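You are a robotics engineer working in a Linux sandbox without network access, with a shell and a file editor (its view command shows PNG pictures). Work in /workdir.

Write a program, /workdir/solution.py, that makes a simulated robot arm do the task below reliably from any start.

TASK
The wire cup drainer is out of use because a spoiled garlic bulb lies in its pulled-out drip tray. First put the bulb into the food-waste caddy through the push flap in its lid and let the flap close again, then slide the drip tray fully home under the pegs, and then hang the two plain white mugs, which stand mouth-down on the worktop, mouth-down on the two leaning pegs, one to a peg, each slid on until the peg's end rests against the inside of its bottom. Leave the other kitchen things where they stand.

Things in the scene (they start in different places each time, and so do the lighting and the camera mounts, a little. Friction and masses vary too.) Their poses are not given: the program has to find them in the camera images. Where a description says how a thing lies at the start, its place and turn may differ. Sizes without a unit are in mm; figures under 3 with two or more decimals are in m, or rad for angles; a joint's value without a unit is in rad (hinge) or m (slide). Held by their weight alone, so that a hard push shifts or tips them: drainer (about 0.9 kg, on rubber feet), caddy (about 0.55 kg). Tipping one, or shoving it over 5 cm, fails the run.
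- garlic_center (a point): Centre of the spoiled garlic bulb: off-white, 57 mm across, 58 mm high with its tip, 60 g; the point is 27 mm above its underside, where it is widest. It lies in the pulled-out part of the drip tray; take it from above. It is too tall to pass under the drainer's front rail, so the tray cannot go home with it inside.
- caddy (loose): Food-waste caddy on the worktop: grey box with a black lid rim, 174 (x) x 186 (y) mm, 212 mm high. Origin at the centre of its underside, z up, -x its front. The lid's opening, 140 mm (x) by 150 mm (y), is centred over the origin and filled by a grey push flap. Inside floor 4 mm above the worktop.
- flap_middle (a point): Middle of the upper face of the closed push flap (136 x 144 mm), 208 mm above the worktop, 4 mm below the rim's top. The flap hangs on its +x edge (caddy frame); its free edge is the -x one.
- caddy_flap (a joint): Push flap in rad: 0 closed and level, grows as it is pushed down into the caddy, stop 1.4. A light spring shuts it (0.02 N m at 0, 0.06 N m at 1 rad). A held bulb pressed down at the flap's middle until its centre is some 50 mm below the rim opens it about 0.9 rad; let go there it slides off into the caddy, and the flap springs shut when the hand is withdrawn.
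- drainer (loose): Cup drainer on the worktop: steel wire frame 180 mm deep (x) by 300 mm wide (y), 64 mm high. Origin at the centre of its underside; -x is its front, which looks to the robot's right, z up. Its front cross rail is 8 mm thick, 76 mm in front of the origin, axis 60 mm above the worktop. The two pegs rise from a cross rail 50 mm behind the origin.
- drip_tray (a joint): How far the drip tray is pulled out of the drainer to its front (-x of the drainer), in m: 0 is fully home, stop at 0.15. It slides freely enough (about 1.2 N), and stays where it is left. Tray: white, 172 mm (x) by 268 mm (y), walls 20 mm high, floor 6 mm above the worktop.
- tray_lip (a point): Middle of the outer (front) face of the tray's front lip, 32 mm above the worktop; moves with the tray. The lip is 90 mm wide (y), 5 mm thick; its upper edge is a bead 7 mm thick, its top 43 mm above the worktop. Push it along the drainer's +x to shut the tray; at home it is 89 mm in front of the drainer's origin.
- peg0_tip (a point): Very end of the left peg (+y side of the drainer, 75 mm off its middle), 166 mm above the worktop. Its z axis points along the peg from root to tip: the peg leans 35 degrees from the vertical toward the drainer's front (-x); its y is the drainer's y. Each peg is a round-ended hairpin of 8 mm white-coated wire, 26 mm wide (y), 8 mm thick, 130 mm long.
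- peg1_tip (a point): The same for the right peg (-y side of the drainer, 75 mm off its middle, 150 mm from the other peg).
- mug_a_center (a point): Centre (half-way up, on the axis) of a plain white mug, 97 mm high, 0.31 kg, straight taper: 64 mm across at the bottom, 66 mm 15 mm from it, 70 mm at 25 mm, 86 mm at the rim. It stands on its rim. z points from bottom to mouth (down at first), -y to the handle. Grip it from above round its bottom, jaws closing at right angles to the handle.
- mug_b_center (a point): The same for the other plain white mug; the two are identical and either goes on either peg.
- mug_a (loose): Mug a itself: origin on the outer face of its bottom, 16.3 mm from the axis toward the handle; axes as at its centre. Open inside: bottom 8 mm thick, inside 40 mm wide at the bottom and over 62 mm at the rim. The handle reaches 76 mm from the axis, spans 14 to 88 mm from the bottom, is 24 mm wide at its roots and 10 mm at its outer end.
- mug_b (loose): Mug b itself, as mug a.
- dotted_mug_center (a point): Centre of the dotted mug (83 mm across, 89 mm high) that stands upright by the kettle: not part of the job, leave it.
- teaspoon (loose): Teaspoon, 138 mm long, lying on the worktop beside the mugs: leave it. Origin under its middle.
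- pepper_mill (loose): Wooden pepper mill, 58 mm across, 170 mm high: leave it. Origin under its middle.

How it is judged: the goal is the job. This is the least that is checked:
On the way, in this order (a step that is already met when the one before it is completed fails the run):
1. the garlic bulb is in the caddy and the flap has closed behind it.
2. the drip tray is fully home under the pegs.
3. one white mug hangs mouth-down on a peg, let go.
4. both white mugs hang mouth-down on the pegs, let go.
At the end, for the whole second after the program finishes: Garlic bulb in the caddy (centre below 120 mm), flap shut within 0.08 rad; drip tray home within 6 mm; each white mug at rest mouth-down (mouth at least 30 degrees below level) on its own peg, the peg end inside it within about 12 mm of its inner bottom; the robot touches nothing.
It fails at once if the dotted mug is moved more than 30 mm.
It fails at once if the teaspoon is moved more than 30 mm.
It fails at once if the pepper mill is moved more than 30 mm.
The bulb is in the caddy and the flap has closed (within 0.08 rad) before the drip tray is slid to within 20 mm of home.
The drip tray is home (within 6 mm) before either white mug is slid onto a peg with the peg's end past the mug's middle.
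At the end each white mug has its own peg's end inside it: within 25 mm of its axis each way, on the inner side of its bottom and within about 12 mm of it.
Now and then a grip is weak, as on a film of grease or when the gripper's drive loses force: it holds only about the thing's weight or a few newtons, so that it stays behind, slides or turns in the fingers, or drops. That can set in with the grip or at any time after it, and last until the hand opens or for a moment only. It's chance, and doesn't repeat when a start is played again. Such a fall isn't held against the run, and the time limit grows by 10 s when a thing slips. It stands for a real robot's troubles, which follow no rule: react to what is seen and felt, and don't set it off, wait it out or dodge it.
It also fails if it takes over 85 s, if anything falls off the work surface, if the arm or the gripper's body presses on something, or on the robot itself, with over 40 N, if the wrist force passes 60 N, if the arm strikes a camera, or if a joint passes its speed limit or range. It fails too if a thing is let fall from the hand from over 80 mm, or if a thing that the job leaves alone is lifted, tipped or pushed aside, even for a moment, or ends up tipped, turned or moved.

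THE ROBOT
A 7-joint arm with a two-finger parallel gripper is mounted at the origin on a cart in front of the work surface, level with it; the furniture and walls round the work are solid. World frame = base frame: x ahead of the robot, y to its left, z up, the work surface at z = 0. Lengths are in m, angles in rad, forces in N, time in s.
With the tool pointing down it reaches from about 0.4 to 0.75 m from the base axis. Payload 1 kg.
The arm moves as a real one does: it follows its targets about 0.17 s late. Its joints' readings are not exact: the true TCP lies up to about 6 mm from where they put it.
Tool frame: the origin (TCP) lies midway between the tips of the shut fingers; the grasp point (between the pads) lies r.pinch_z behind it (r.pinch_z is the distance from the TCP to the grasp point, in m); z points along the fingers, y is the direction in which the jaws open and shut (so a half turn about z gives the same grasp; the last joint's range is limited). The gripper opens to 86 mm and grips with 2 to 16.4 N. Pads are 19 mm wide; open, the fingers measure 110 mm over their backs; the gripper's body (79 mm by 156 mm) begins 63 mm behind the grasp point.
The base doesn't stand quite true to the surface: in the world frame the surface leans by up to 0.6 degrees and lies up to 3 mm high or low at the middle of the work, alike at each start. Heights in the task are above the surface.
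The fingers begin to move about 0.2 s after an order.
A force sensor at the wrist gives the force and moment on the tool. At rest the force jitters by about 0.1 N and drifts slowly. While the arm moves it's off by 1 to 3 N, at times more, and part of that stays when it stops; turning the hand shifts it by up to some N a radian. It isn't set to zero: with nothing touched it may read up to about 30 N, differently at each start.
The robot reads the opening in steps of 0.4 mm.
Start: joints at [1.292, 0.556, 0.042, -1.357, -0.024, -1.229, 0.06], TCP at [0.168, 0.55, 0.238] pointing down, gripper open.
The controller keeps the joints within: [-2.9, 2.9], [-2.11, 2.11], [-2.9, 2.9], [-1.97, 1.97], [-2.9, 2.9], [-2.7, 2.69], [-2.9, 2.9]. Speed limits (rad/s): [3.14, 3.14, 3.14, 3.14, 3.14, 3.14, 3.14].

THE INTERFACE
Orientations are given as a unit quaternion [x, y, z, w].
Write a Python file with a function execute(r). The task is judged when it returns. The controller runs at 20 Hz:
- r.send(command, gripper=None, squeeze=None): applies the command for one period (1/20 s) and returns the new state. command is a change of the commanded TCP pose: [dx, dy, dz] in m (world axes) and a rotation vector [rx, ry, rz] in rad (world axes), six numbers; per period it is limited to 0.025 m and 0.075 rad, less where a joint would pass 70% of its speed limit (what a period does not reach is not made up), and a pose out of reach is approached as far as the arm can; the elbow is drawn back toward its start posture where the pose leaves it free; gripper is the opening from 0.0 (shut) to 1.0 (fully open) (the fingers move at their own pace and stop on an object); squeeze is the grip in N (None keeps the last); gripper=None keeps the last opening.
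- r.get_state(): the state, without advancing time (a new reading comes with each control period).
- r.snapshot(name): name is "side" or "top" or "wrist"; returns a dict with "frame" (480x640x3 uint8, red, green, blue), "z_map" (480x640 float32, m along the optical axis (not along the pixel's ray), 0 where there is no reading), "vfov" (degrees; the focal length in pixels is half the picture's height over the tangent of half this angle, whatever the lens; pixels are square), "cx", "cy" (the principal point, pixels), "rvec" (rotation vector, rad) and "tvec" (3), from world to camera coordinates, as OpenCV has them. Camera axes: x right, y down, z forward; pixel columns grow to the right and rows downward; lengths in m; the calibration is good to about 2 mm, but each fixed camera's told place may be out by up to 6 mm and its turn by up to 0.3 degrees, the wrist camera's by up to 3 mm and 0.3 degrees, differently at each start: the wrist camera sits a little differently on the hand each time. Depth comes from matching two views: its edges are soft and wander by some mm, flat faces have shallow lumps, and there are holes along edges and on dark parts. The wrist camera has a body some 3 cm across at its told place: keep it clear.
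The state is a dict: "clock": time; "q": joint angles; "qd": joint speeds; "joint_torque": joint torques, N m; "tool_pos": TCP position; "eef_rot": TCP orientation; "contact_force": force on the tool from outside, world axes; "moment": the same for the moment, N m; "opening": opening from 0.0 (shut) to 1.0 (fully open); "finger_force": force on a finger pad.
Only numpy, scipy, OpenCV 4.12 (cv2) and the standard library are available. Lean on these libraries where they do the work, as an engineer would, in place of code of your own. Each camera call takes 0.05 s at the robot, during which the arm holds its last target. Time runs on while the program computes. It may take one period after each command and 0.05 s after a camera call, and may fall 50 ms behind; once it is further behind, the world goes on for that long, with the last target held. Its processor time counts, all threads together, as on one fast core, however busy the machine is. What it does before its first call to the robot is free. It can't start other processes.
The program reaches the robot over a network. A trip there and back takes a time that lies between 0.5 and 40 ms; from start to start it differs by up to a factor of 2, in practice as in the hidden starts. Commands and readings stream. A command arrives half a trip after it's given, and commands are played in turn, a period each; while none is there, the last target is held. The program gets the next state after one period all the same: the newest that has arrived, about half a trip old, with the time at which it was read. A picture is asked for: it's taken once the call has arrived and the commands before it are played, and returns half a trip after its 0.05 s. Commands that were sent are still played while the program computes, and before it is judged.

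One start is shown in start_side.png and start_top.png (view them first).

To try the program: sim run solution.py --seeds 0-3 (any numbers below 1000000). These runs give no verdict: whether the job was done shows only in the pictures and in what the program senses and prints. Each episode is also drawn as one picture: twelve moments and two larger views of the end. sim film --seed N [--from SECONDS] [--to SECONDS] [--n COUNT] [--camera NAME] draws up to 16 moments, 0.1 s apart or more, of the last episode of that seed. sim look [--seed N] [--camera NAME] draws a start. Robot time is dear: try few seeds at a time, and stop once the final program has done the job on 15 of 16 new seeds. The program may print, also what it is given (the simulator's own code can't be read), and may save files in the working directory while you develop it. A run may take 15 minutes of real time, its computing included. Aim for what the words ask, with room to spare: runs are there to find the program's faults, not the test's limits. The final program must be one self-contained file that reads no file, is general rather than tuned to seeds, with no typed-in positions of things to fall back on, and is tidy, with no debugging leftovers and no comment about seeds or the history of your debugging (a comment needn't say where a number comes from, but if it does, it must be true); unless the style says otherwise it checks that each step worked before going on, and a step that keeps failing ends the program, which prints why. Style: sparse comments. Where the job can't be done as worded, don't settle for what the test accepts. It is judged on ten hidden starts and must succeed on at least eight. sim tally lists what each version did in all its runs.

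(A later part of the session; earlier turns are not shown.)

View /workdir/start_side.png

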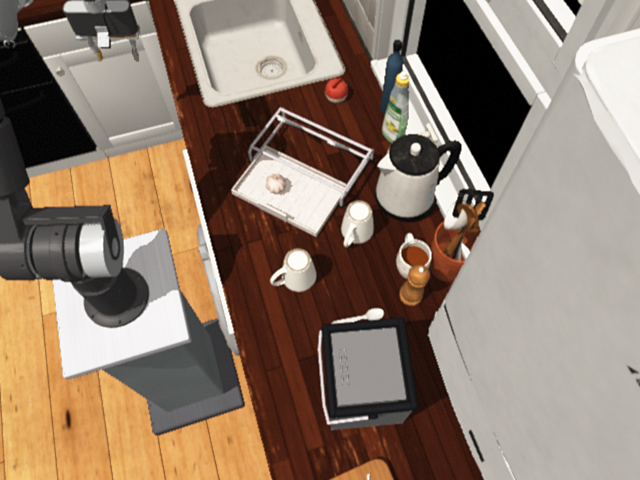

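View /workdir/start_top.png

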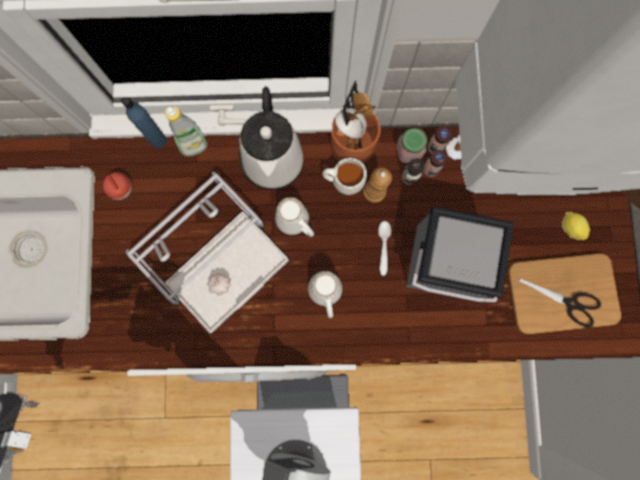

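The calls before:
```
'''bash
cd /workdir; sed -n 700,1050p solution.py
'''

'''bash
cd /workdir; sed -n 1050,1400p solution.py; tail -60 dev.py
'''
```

```text
        self.opening = opening
        self.wait(0.3)
        widths = [self.width]
        while len(widths) < 30 and (len(widths) < 4 or abs(widths[-1] - widths[-3]) > 0.0005):
            self.wait(DT)
            widths.append(self.width)

    def look(self):
        return View(self.robot.snapshot("wrist"), self.plane)


# ---------------------------------------------------------------- the job

class Job:
    def __init__(self, robot):
        self.robot = robot
        self.arm = Arm(robot)
        self.first_views = {name: View(robot.snapshot(name), None) for name in ("top", "side")}
        top = self.first_views["top"]
        self.arm.plane = top.plane
        self.drainer, self.caddy = spot_drainer(self.first_views.values()), spot_caddy(top)
        self.mugs = [Mug(bottom, UP, -heading(bearing(bottom))) for bottom in spot_mugs(top)]
        if len(self.mugs) < 2:
            raise Setback("the two white mugs are not in sight")
        self.hung = {}
        self.held = None
        self.bulb = None
        self.pull = None
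        self.registered = False
        self.fixed = self.bystanders(clutter(top))

    def bystanders(self, points):
        """The points that belong to none of the things of the job."""
        def beneath(height, radius):
            return cKDTree(points[points[:, 2] > height, :2]).query(points[:, :2])[0] < radius

        x, y, _ = to_local(self.drainer, points).T
        own = (abs(x + 0.06) < 0.18) & (abs(y) < 0.17) & ~beneath(0.18, 0.02)
        own |= (abs(to_local(self.caddy, points)[:, :2]) < CADDY_HALF + 0.025).all(1) & ~beneath(0.25, 0.002)
        for mug in self.mugs:
            for centre, radius, height in ((mug.bottom, 0.055, 0.115), (mug.bottom + 0.04 * mug.handle, 0.065, 0.1)):
                own |= (np.linalg.norm((points - centre)[:, :2], axis=1) < radius) & (points[:, 2] < height)
        return points[~own]

    def say(self, text):
        print(f"{self.arm.state['clock']:5.1f} s  {text}")

    def persist(self, step, tries):
        """Repeat a step until it reports that its part of the job is done."""
        reason = "no progress"
        for _ in range(tries):
            try:
                if step():
                    return
            except Setback as setback:
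                reason = str(setback)
                self.say(f"setback: {reason}")
                self.arm.wait(0.25)
        raise Setback(f"{step.__name__} keeps failing: {reason}")

    def obstacles(self, around, radius=0.34, skip=None, caddy=True):
        wires = np.linspace(WIRES[:, 0], WIRES[:, 1], 16).reshape(-1, 3)
        parts = [self.fixed, to_world(self.drainer, wires)] + [caddy_outline(self.caddy)] * caddy
        parts += [mug_outline(mug) for mug in [*self.mugs, *self.hung.values()] if mug is not skip]
        points = np.concatenate(parts)
        return points[np.linalg.norm(points[:, :2] - around[:2], axis=1) < radius]

    def route(self, start, goal):
        """Corners of a free way between two poses."""
        options = []
        for inward, rise in product((0, 0.04, 0.08, -0.04, -0.08), (0, 0.04, 0.08)):
            corners = [start + share * (goal - start) for share in (0.1, 0.9)]
            corners = [shifted(pose, rise * UP - inward * heading(bearing(pose))) for pose in corners] + [goal]
            options.append((15 * abs(inward) + 10 * rise, sampled([start, *corners], 16), corners))
        radius = 0.25 + np.linalg.norm(goal[:2] - start[:2]) / 2
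        return choose(options, self.obstacles((start + goal) / 2, radius), "travel", self.held)[2]

    def travel(self, goal, floor=0.2, **style):
        """Go to the goal, staying above the height `floor` on the way."""
        start, end = (at_height(pose, max(pose[2], floor)) for pose in (self.arm.target, goal))
        self.arm.go(start, *self.route(start, end), goal, **style)

    def view(self, spot, height, yaw):
        """Look down on a spot with the hand open."""
        options = []
        for swivel, back, rise in product((0, 0.3, -0.3, 0.6, -0.6),
                                          (0, 0.03, -0.03, 0.06, -0.06, 0.12, -0.12, 0.2), (0, 0.05)):
            place = np.r_[spot[:2] - back * unit(spot[:2]), height + rise]
            options.append((abs(swivel) + 20 * abs(back) + 10 * rise, [down_pose(place, yaw + swivel)]))
        if self.arm.opening < 1 and self.arm.target[2] < 0.2:
            self.arm.grip(1.0)
        self.arm.opening = 1.0
        self.travel(choose(options, self.obstacles(spot, 0.45), "get a view")[1][0])
        return self.arm.look()

    def view_drainer(self, ahead, height, reach):
        """Look down on the drainer and measure its pose and the tray's pull anew."""
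        for rise in (0, 0.05):
            spot = to_world(self.drainer, [-ahead - rise, 0.015, 0])
            view = self.view(spot, height + rise, self.drainer[3] - np.pi / 2)
            view.level()
            self.arm.plane = view.plane
            frame = fit_drainer(view, self.drainer, reach + rise / 2, self.hung.values())
            pull = None if frame is None else tray_pull(view, frame)
            if pull is not None:
                self.drainer, self.pull = frame, pull
                return view
        raise Setback("cannot make out the drainer and its tray")

    def strays(self):
        """Places where a fixed camera sees something pale that was not there at the start."""
        tall = np.r_[self.fixed[self.fixed[:, 2] > 0.03], caddy_outline(self.caddy)]
        tall, spots = cKDTree(tall[:, :2]), []
        for name, before in self.first_views.items():
            now = View(self.robot.snapshot(name), before.plane)
            risen = before.valid & (now.height - before.height > 0.018)
            for blob in now.blobs(now.band(0.028, 0.18) & now.pale & risen, 3, 9):
                spot = np.median(now.xyz[blob], axis=0).astype(float)
                known = spots + [mug.bottom for mug in self.hung.values()]
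                if (spot[0] > 0.25 and np.linalg.norm(spot[:2]) < 0.85 and tall.query(spot[:2])[0] > 0.015
                        and all(np.linalg.norm((spot - other)[:2]) > 0.06 for other in known)):
                    spots.append(spot)
        return spots[:3]

    def search(self, spots, find):
        """Look for a lost thing round the spots, then wherever the fixed cameras suggest."""
        def places():
            yield from spots
            yield from self.strays()
            yield to_world(self.drainer, [-0.05, 0, 0])
            yield from self.strays()

        for place in places():
            found = find(self.view(place, 0.28, bearing(place)))
            if found is not None:
                return found
        return None

    # ------------------------------------------------------------ bulb

    def loose_bulb(self, view):
        """The bulb if it shows in the view, which from then on does not count as a fixed thing."""
        known = self.obstacles(view.eye, 0.6)
        known = known[known[:, 2] > 0.075]
        known = cKDTree(known[off_drainer(known, self.drainer, self.pull, 0.001), :2])
        bulb = find_bulb(view, self.drainer, self.pull, lambda centre: known.query(centre[:2])[0] > 0.015)
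        if bulb is not None:
            near = np.linalg.norm((self.fixed - bulb)[:, :2], axis=1) < 0.052
            self.fixed = self.fixed[~(near & (self.fixed[:, 2] < 0.075))]
        return bulb

    def plan_bulb(self, bulb):
        """A grip on the bulb, the pose it is approached from, and a way out clear of the wires."""
        pinch, inward = self.robot.pinch_z, heading(self.drainer[3])
        directions = [heading(bearing(bulb))] + [heading(self.drainer[3] + a) for a in np.arange(4) * np.pi / 2]
        leans = [(0, inward), *product((0.15, 0.3, 0.5), directions), *product((0.6, 0.65, 0.7, 0.75), [-inward])]
        options = []
        for lean, direction in leans:
            axis = np.cos(lean) * UP + np.sin(lean) * direction
            ways = []
            for slide, rise in ((0, 0.002), (-0.025, 0.002), (-0.045, 0.002), (0.02, 0.012)):
                first = slide * inward + rise * UP
                second = first + (0.1 if lean < 0.55 else 0.17) * axis
                steps = np.array([np.zeros(3), first, second, np.r_[second[:2], max(second[2], 0.13)]])
                centres = to_local(self.drainer, bulb + np.linspace(steps[:-1], steps[1:], 9)[1:].reshape(-1, 3))
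                rubbing = np.maximum(0.037 - wire_distance(centres[8:]), 0).max()
                ways.append((400 * rubbing + 10 * abs(slide), steps[1:]))
            effort, steps = min(ways, key=lambda way: way[0])
            for swivel in np.radians(np.arange(-160, 200, 20)):
                grasp = backed(down_pose(bulb, self.drainer[3] + swivel, lean * direction), -pinch)
                if abs(attitude(grasp)[2, 1]) < 0.2:
                    way_out = [shifted(grasp, step) for step in steps]
                    above = backed(grasp, np.linalg.norm(steps[1] - steps[0]))
                    dislike = effort + 0.3 * abs(grasp[3] - self.arm.target[3]) + 0.4 * abs(np.sin(swivel)) + 5 * lean
                    options.append((dislike, [above, backed(grasp, 0.04), grasp, way_out[0]], way_out))
        obstacles = np.r_[self.obstacles(bulb, 0.3), tray_outline(self.drainer, self.pull)]
        _, (above, _, grasp, _), way_out = choose(options, obstacles, "take the bulb")
        return above, grasp, way_out

    def pick_bulb(self, bulb):
        """Grip the bulb; returns the poses that lift it out."""
        arm = self.arm
        above, grasp, way_out = self.plan_bulb(bulb)
        self.travel(above)
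        seen = find_bulb(arm.look(), self.drainer, self.pull, lambda centre: np.linalg.norm(centre - bulb) < 0.04)
        if seen is not None:
            above, grasp, *way_out = (shifted(pose, seen - bulb) for pose in (above, grasp, *way_out))
        tight = wire_distance(to_local(self.drainer, bulb)[None])[0] < 0.05
        if not arm.move(backed(grasp, 0.09), grasp, speed=0.07 if tight else 0.16,
                        touch=arm.feel(attitude(grasp)[:, 2], 7)):
            arm.go(above, speed=0.1)
            raise Setback("the fingers did not get round the bulb")
        arm.grip(0.0)
        if arm.weak():
            arm.grip(1.0)
            arm.go(above, speed=0.16)
            raise Setback("the grip on the bulb is weak")
        if tight:
            arm.go(*way_out[:2], speed=0.09, settle=False)
            return way_out[2:]
        return way_out

    def caddy_poses(self):
        """Hand poses over the flap and pressed into it, with the jaws along the hinge."""
        options = []
        centre = to_world(self.caddy, [0, 0, CADDY_RIM - 0.05])
        for flip, swivel, lean in product((0, np.pi), (0, 0.2, -0.2, 0.4, -0.4), (0, -0.08, 0.08, -0.16)):
            pressed = down_pose(centre, self.caddy[3] + flip + swivel, lean * heading(self.caddy[3]))
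            pressed = backed(pressed, -self.robot.pinch_z)
            options.append((0.5 * flip + 2 * abs(swivel) + 12 * abs(lean), [shifted(pressed, 0.115 * UP), pressed]))
        return choose(options, self.obstacles(self.caddy, caddy=False), "reach into the caddy")[1]

    def press_flap(self, over, pressed, opening):
        """From over the caddy, press the flap down, set the jaws and come out.

        Returns whether the bulb was still in the hand when the flap was open.
        """
        arm = self.arm
        caddy = fit_caddy(arm.look(), self.caddy)
        over, pressed = (shifted(pose, (caddy - self.caddy)[:3]) for pose in (over, pressed))
        self.caddy = caddy
        arm.move(shifted(pressed, 0.09 * UP), pressed, speed=0.13, touch=arm.feel(-UP, 7))
        if arm.position[2] > pressed[2] + 0.015:
            arm.go(over, speed=0.16)
            raise Setback("the flap does not give way")
        delivered = arm.holds(0.04)
        arm.grip(opening)
        arm.wait(0.3)
        arm.go(shifted(over, 0.02 * UP), speed=0.18)
        return delivered

    def flap_shut(self):
        for _ in range(3):
            if lid_is_flat(self.arm.look(), self.caddy):
                return True
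            self.arm.wait(0.3)
        return False

    def clear_flap(self):
        """See that the flap shuts, poking through whatever keeps it open."""
        over, pressed = self.caddy_poses()
        if np.linalg.norm(self.arm.target - over) > 0.05:
            self.travel(shifted(over, 0.02 * UP), over[2])
        for _ in range(2):
            if self.flap_shut():
                return
            self.arm.grip(0.0)
            self.press_flap(*self.caddy_poses(), 0.0)
        if not self.flap_shut():
            raise Setback("the flap does not shut")

    def bin_bulb(self):
        arm = self.arm
        way_out = [at_height(arm.target, max(arm.target[2], 0.15))]
        if not arm.holds(0.04):
            if self.bulb is None:
                self.bulb = self.search([arm.position], self.loose_bulb)
            if self.bulb is None:
                raise Setback("the bulb is nowhere in sight")
            bulb, self.bulb = self.bulb, None
            way_out = self.pick_bulb(bulb)
        over, pressed = self.caddy_poses()
        lifted = way_out[-1]
        share = np.clip(1 - 0.2 / np.linalg.norm(over[:2] - lifted[:2]), 0, 1)
        high = at_height(lifted + share * (over - lifted), over[2])
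        arrived = arm.holds(0.04) and arm.move(*way_out, *self.route(lifted, high), *self.route(high, over),
                                               stop=lambda: not arm.holds(0.04))
        if not arrived and (arm.holds(0.04) or abs(to_local(self.caddy, arm.position)[:2]).max() > 0.17):
            raise Setback("the bulb did not come along")
        delivered = arrived and arm.holds(0.04) and self.press_flap(over, pressed, 0.92)
        self.clear_flap()
        if not delivered:
            self.say("the bulb dropped at the caddy")
            self.bulb = self.search([to_world(self.caddy, [0, 0.2, 0])], self.loose_bulb)
            if self.bulb is not None:
                raise Setback("the bulb fell beside the caddy")
        self.say("the bulb is in the caddy and the flap is shut")
        return True

    # ------------------------------------------------------------ tray

    def shut_tray(self):
        arm = self.arm
        inward = heading(self.drainer[3])
        options = []
        for flip, lean, side in product((0, np.pi), (0, 0.12, -0.12, 0.24, -0.3, -0.5), (0, -0.025, 0.025)):
            touch = LIP_HOME - 0.0095 - 0.018 * max(lean, 0)
            start, home = (down_pose(to_world(self.drainer, [x, side, 0.024]), self.drainer[3] + flip, lean * inward)
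                           for x in (touch - self.pull - 0.016, touch))
            home[3] = start[3] + wrap(home[3] - start[3])
            dislike = 0.3 * abs(start[3] - arm.target[3]) + 4 * abs(lean) + 20 * abs(side)
            options.append((dislike, [backed(start, 0.11), start, home]))
        obstacles = self.obstacles(self.drainer[:3] - 0.12 * inward)
        rail = (abs(to_local(self.drainer, obstacles)[:, 0] + 0.076) < 0.005) & (obstacles[:, 2] < 0.07)
        above, start, home = choose(options, obstacles[~rail], "push the tray")[1]
        arm.opening = 0.0
        self.travel(above, settle=False)
        arm.go(backed(start, 0.04))
        if (arm.move(start, speed=0.12, touch=arm.feel(-UP, 7))
                and arm.move(shifted(home, -0.009 * inward), speed=0.13, touch=arm.feel(inward, 7))):
            arm.move(shifted(home, 0.004 * inward), speed=0.014, ease=0.1, touch=arm.feel(inward, 2))
        away = shifted(arm.target, -0.02 * inward)
        arm.go(away, shifted(backed(away, 0.1), -0.02 * inward), settle=False)
        arm.opening = 1.0
        self.view_drainer(0.06, 0.27, 0.015)
        if self.pull > 0.003:
            raise Setback(f"the tray is still out by {self.pull * 1000:.0f} mm")
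        self.say("the tray is home")
        return True

    # ------------------------------------------------------------ mugs

    def tip(self, peg):
        return to_world(self.drainer, PEG_TIPS[peg])

    def is_seated(self, mug, peg):
        along, off = about_axis(self.tip(peg), mug.bottom, mug.axis)
        return abs(along + MUG_FLOOR) < 0.008 and off < 0.025 and mug.axis[2] > 0.6

    def mug_on(self, view, peg):
        axis = unit(UP - 0.45 * heading(self.drainer[3]))
        guess = Mug(self.tip(peg) + MUG_FLOOR * axis, axis, -heading(self.drainer[3]))
        return fit_mug(view.points(0.07, 0.22), guess, 0.03)

    def locate(self, guess):
        """Find the mug that was last known at `guess`, in whatever pose it now is."""
        def stray(view):
            points = thinned(view.xyz[view.band(0.026, 0.21) & view.solid & view.pale].astype(float), 12000)
            others = [mug for mug in [*self.mugs, *self.hung.values()] if mug is not guess]
            free = off_drainer(points, self.drainer, self.pull, 0.012)
            known = cKDTree(np.r_[self.fixed, caddy_outline(self.caddy)])
            free &= np.isinf(known.query(points, distance_upper_bound=0.018)[0])
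            for mug in others:
                free &= mug_distance(points, mug) > 0.012
            return find_mug(points[free & (points[:, 0] > 0.25)], view.eye)

        view = self.view(guess.bottom - 0.02 * heading(bearing(guess.bottom)), 0.22, bearing(guess.bottom))
        mug = fit_mug(view.points(0.02, 0.13), guess)
        if mug and standing(mug) and not self.registered:
            self.fixed += (mug.bottom - guess.bottom) * [1, 1, 0]
        self.registered = True
        if not (mug and standing(mug)):
            mug = stray(view) or self.search([guess.bottom], stray)
            if mug is None:
                raise Setback("a mug is nowhere in sight")
            mug = stray(self.view(mug.bottom - 0.04 * mug.axis, 0.25, bearing(mug.bottom))) or mug
        # The top camera shows handles too poorly to have kept them out of the fixed things.
        ear = mug.bottom + 0.05 * (mug.handle - mug.axis)
        self.fixed = self.fixed[np.linalg.norm(self.fixed - ear, axis=1) > 0.045]
        return upright(mug) if standing(mug) else mug
```

```text

    def plan_hang(self, held, peg, leans=HANG_LEANS):
        """Hand poses with the held mug over a peg and seated on it, and the mug's final axis.

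        The mug comes over the peg's end nearly upright and leans as it goes on. The more it
        leans, the nearer to its upper wall the end is put, as that is how it hangs at rest.
        """
        tip, front = self.tip(peg), -heading(self.drainer[3])

        def place(lean, roll, height, forward):
            axis = np.cos(lean) * UP + np.sin(lean) * front
            downhill = np.cos(lean) * front - np.sin(lean) * UP
            return Mug(tip + height * axis + forward * downhill, axis, turn(roll * axis) @ downhill)

        options = []
        for lean, roll in product(leans, (0, 0.4, -0.4, 0.8, -0.8)):
            over = place(np.radians(10), roll, MUG_HEIGHT + 0.024, -0.003)
            seated = place(np.radians(lean), roll, MUG_FLOOR, np.interp(lean, [15, 21, 31], [-0.003, 0, 0.01]))
            poses = [holding_pose(held, over), holding_pose(held, seated)]
            options.append((0.12 * (leans[0] - lean) + abs(roll), poses, seated.axis))
        obstacles = self.obstacles(tip)
        obstacles = obstacles[np.linalg.norm(obstacles - tip, axis=1) > 0.06]
        _, (over, seated), axis = choose(options, obstacles, "hang a mug")
        return over, seated, axis

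    def grasp_options(self, mug):
        """Grips round the mug's bottom: from over the bottom if it faces up, else across the body."""
        lying = mug.axis[2] < 0.7
        reference = unit(UP - mug.axis[2] * mug.axis) if lying else -mug.handle
        swivels = (0, 0.2, -0.2) if lying else (0, 0.25, -0.25, 0.5, -0.5, 0.75, -0.75, 0.95, -0.95)
        pitches = (0.4, 0.7, 0.95, 1.2, 1.45, 1.7) if lying else (0, 0.17, -0.17, 0.3, -0.3, 0.5, -0.5)
        options = []
        for flip, swivel, pitch in product((0, np.pi), swivels, pitches):
            x = turn(swivel * mug.axis) @ reference
            rotation = np.c_[x, np.cross(x, mug.axis), -mug.axis] @ turn([0, -pitch, 0]) @ turn(flip * UP)
            if lying:
                grasp = make_pose(mug.bottom - 0.011 * mug.axis + 0.007 * rotation[:, 2], rotation)
                dislike, approach = 3 * abs(pitch - 0.95), -rotation[:, 2]
            else:
                depth = MUG_GRIP_DEPTH - 0.005 * abs(pitch) - 0.004 * (abs(swivel) > 0.6)
                grasp = make_pose(mug.bottom - depth * mug.axis, rotation)
                dislike, approach = 4 * abs(pitch), mug.axis
            if rotation[2, 2] < -0.65:
                options.append((dislike + 0.4 * flip + 1.5 * abs(swivel), [shifted(grasp, 0.06 * approach), grasp]))
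        return options

    def pick_mug(self, mug, peg):
        """Grip a mug; if it stands on the worktop, in such a way that it can be hung on the peg."""
        arm = self.arm
        options, obstacles = self.grasp_options(mug), self.obstacles(mug.bottom, skip=mug)
        if not standing(mug):
            obstacles = obstacles[body_distance(obstacles, mug.bottom, mug.axis) > 0]
        while True:
            best = choose(options, obstacles, "grip a mug")
            above, grasp = best[1]
            held = in_tool(mug, grasp[:3], attitude(grasp))
            try:
                if standing(mug):
                    self.plan_hang(held, peg)
                break
            except Setback:
                options = [option for option in options if option is not best]
        approach = unit(above[:3] - grasp[:3])
        self.travel(above)
        seen = fit_mug(arm.look().points(0.02, mug.bottom[2] + 0.025), mug, 0.015) if mug.axis[2] > 0.7 else None
        if seen:
            grasp = shifted(grasp, seen.bottom - mug.bottom)
        if not arm.move(shifted(grasp, 0.036 * approach), grasp, speed=0.1, touch=arm.feel(-approach, 6)):
            arm.go(above)
            raise Setback("the fingers did not get round the mug")
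        arm.grip(0.0)
        if self.dropped():
            raise Setback("the grip missed the mug")
        self.mugs = [other for other in self.mugs if other is not mug]
        self.held = held

    def measure_held(self, view):
        """Update the pose of the mug in the hand; returns how far it has turned."""
        arm, old = self.arm, self.held
        if self.dropped():
            raise Setback("the mug slipped out")
        points = (view.points(0.015, 1.0) - arm.position) @ arm.rotation
        points = points[(abs(points[:, 1]) < arm.width / 2 - 0.002) & (points[:, 2] > -0.05)]
        seen = fit_mug(points, old)
        if seen is None:
            axes = [turn([0, pitch, 0]) @ old.axis for pitch in (0, 0.5, -0.5, 1, -1)]
            seen = fit_body(points[np.linalg.norm(points, axis=1) < 0.1], [(-0.03 * axis, axis) for axis in axes])
        if seen is None:
            arm.wait(0.3)
            if self.dropped():
                raise Setback("the mug slipped out")
            return 0.0
        turned = swing(old.axis, seen[1])
        self.held = Mug(seen[0], seen[1], turn(turned) @ old.handle)
        return np.linalg.norm(turned)

    def dropped(self):
        return not self.arm.holds(0.058)

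    def release(self):
        """Open the hand, note where the mug was, and back off."""
        arm, held = self.arm, self.held
        self.held = None
        mug = Mug(arm.position + arm.rotation @ held.bottom, arm.rotation @ held.axis, arm.rotation @ held.handle)
        self.mugs.insert(0, upright(mug._replace(bottom=np.r_[mug.bottom[:2], MUG_HEIGHT])))
        if not self.dropped():
            arm.grip(1.0)
        arm.go(backed(arm.target, 0.07), speed=0.18)

    def free_spots(self, places):
        """Which of the places on the worktop leave room for a mug."""
        obstacles = self.obstacles(places.mean(0), 0.6)
        x, y, _ = to_local(self.drainer, places).T
        room = cKDTree(obstacles[:, :2]).query(places[:, :2])[0]
        return (room > 0.06) & ((x < -0.145) | (abs(y) > 0.2)) & (places[:, 0] > 0.34)

    def lower(self, pose):
        """Lower the held mug onto the worktop at about the hand pose given."""
        arm = self.arm
        near = at_height(pose, min(arm.target[2], pose[2] + MUG_GRIP_DEPTH))
        if arm.move(at_height(pose, arm.target[2]), near, speed=0.3, stop=self.dropped):
            arm.move(shifted(pose, -0.006 * UP), speed=0.04, ease=0.1, touch=arm.feel(-UP, 2.5), stop=self.dropped)
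        self.release()

    def stand_up(self):
        """Put the held mug mouth-down on a free part of the worktop."""
        arm = self.arm
        rings = [r * heading(a) for r in (0.05, 0.1, 0.16, 0.23) for a in np.arange(10) * np.pi / 5]
        spots = np.r_[arm.position[:2], MUG_HEIGHT] + np.array([np.zeros(3)] + rings)
        spots = spots[self.free_spots(spots)]
        for _ in range(3):
            turned = self.measure_held(arm.look())
            if turned < 0.08 and len(spots) == 1:
                break
            options = []
            for spot, swivel in product(spots, np.arange(-4, 4) * np.pi / 4):
                pose = holding_pose(self.held, Mug(spot, UP, -heading(bearing(spot) + swivel)))
                dislike = (6 * np.linalg.norm(pose[:2] - arm.target[:2]) + 0.3 * abs(swivel)
                           + (0.5 if len(spots) > 1 else 5) * abs(pose[3] - arm.target[3]))
                options.append((dislike, [shifted(pose, 0.04 * UP), pose], spot))
            _, (above, pose), spot = choose(options, self.obstacles(arm.position, 0.5), "put a mug down", self.held)
            self.travel(above, 0.2 if len(spots) > 1 else 0, speed=0.3, ease=0.45)
            spots = spot[None]
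        self.lower(pose)

    def carry(self, grasp, over, peg):
        """Take the held mug low over the worktop to the front of the drainer, then up and over the peg."""
        arm = self.arm
        width = arm.width

        def slipping():
            return arm.width < width - 0.0013 or arm.weak()

        arm.move(shifted(grasp, 0.03 * UP), speed=0.1, stop=slipping)
        if slipping():
            self.lower(grasp)
            raise Setback("the mug slipped as it was lifted")
        self.measure_held(arm.look())
        options = []
        for ahead, share, bow, rise in product((0.17, 0.21), (1, 0, -0.6), (0, 0.06, -0.05), (0.04, 0.13)):
            start = shifted(grasp, rise * UP)
            foot = np.r_[to_world(self.drainer, [-ahead, share * PEG_TIPS[peg, 1], 0])[:2], start[2], over[3],
                         (turn((over[3] - grasp[3]) * UP) @ np.r_[grasp[4:], 0])[:2]]
            middle = shifted((start + foot) / 2, -bow * heading(bearing(start + foot)))
            path = [start, middle, foot, at_height(foot, over[2] + 0.01)]
            dislike = 12 * (ahead - 0.17) + 0.3 * (1 - share) + 6 * abs(bow) + 1.5 * (rise > 0.1)
            options.append((dislike, sampled(path, 16), path))
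        obstacles = self.obstacles((grasp + over) / 2, 0.45)
        _, way, path = choose(options, obstacles, "carry the mug", self.held)

        def retreat():
            return self.dropped() or (slipping() and to_local(self.drainer, arm.target[:3])[0] < -0.14)

        if arm.move(*path, over, speed=0.3, ease=0.45, stop=retreat):
            return
        if not self.dropped() and slipping():
            way = np.array([path[0], *way])
            way = way[self.free_spots(way[:, :3]) | (np.arange(len(way)) == 0)]
            self.lower(at_height(way[np.linalg.norm(way[:, :2] - arm.target[:2], axis=1).argmin()], grasp[2]))
        raise Setback("the mug slipped or was knocked on the way")

    def slide_on(self, peg):
        arm = self.arm
        leans = HANG_LEANS
        for _ in range(3):
            view = arm.look()
            frame = fit_drainer(view, self.drainer, 0.01, self.hung.values())
            if frame is not None:
                self.drainer = frame
            if self.measure_held(view) > 0.17:
                leans = (15,)
            over, seated, axis = self.plan_hang(self.held, peg, leans)
            if np.linalg.norm((over - arm.target) * [1, 1, 1, 0.03, 0.1, 0.1]) > 0.02:
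                arm.go(over, speed=0.12, spin=0.8)
                continue
            near = seated + 0.075 * (over - seated)
            if arm.move(over, near, speed=0.12, touch=arm.feel(-axis, 7.5), stop=self.dropped):
                arm.move(shifted(seated, -0.004 * axis), speed=0.025, ease=0.1,
                         touch=arm.feel(-axis, 2.5), stop=self.dropped)
            if (arm.position - seated[:3]) @ axis < 0.03 or self.dropped():
                self.release()
                return
            arm.go(over, speed=0.11)
        raise Setback("the mug does not go onto the peg")

    def hang_next(self):
        arm = self.arm
        if self.held and not self.dropped():
            self.stand_up()
        elif self.held:
            self.release()
        mug = self.mugs[0] = self.locate(self.mugs[0])
        free = [peg for peg in (1, 0) if peg not in self.hung]
        if not any(self.is_seated(mug, peg) for peg in free):
            self.pick_mug(mug, free[0])
            if not standing(mug):
                self.say("standing a fallen mug up")
                arm.go(shifted(arm.target, 0.115 * (mug.axis if mug.axis[2] > 0.7 else UP)), speed=0.12)
                self.stand_up()
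                return
            self.carry(arm.target, self.plan_hang(self.held, free[0])[0], free[0])
            self.slide_on(free[0])
            mug = self.mug_on(arm.look(), free[0])
        for peg in free:
            if mug and self.is_seated(mug, peg):
                self.hung[peg] = mug
                del self.mugs[0]
                self.say(f"a mug hangs on peg {peg}")
                return
        raise Setback("the mug is not seated on the peg")

    def hang_mugs(self):
        if self.mugs or self.held:
            self.hang_next()
        if self.mugs or self.held:
            return False
        view = self.view_drainer(0.06, 0.29, 0.01)
        for peg in (0, 1):
            mug = self.mug_on(view, peg)
            if mug and self.is_seated(mug, peg):
                self.hung[peg] = mug
            else:
                self.mugs.append(self.hung.pop(peg))
        return not self.mugs

    def run(self):
        self.bulb = self.loose_bulb(self.view_drainer(0.09, 0.33, 0.04))
        if self.bulb is None:
            beside = to_world(self.drainer, [[-0.1, 0.2, 0], [-0.28, 0, 0], [-0.1, -0.2, 0]])
            self.bulb = self.search([*spot_lumps(self.first_views["top"], self.drainer), *beside], self.loose_bulb)
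        self.persist(self.bin_bulb, 4)
        self.persist(self.shut_tray, 3)
        self.mugs.sort(key=lambda mug: np.linalg.norm(mug.bottom - to_world(self.drainer, [-0.17, 0, 0])))
        self.persist(self.hang_mugs, 7)
        if self.pull > 0.005:
            self.persist(self.shut_tray, 2)
        for peg, mug in sorted(self.hung.items()):
            along, off = about_axis(self.tip(peg), mug.bottom, mug.axis)
            self.say(f"peg {peg} ends {1000 * abs(along + MUG_FLOOR):.0f} mm from its mug's inner bottom, "
                     f"{1000 * off:.0f} mm off the axis")
        self.say(f"done, with the tray out by {1000 * max(self.pull, 0):.0f} mm")


def execute(r):
    try:
        Job(r).run()
    except Setback as setback:
        print(f"Stopped: {setback}")
                self.stand_up()
                return
            self.carry(arm.target, self.plan_hang(self.held, free[0])[0], free[0])
            self.slide_on(free[0])
            mug = self.mug_on(arm.look(), free[0])
        for peg in free:
            if mug and self.is_seated(mug, peg):
                self.hung[peg] = mug
                del self.mugs[0]
                self.say(f"a mug hangs on peg {peg} {np.round(about_axis(self.tip(peg), mug.bottom, mug.axis), 4)} {np.degrees(np.arccos(mug.axis[2])):.0f}")
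                return
        raise Setback("the mug is not seated on the peg")

    def hang_mugs(self):
        if self.mugs or self.held:
            self.hang_next()
        if self.mugs or self.held:
            return False
        view = self.view_drainer(0.06, 0.29, 0.01)
        for peg in (0, 1):
            mug = self.mug_on(view, peg)
            if mug and self.is_seated(mug, peg):
                self.say(f"final {peg} {np.round(about_axis(self.tip(peg), mug.bottom, mug.axis), 4)} {np.degrees(np.arccos(mug.axis[2])):.0f} {self.pull:.4f}")
                self.hung[peg] = mug
            else:
                self.mugs.append(self.hung.pop(peg))
        return not self.mugs

    def run(self):
        self.bulb = self.loose_bulb(self.view_drainer(0.09, 0.33, 0.04))
        self.persist(self.bin_bulb, 4)
        self.persist(self.shut_tray, 3)
        self.mugs.sort(key=lambda mug: np.linalg.norm(mug.bottom - to_world(self.drainer, [-0.17, 0, 0])))
        self.persist(self.hang_mugs, 7)
        if self.pull > 0.005:
            self.persist(self.shut_tray, 2)
        self.say("done")


def execute(r):
    try:
        Job(r).run()
    except Setback as setback:
        print(f"Stopped: {setback}")

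_execute=execute
def execute(r):
    import pickle,traceback,time
    class P:
        pinch_z=r.pinch_z
        def get_state(s): return r.get_state()
        def send(s,c,g=None,q=None):
            st=r.send(c,g,q);log.append(dict(st,cmd=c,g=g));return st
        def snapshot(s,n):
            d=r.snapshot(n);shots.append(dict(d,name=n,state=r.get_state()));return d
    log=[];shots=[]
    try: _execute(P())
    except Exception: traceback.print_exc(file=__import__('sys').stdout)
    name='data/r_%d.pkl'%(time.time_ns()//1000%10**10);print(name)
    pickle.dump(dict(log=log,shots=shots),open(name,'wb'))
```

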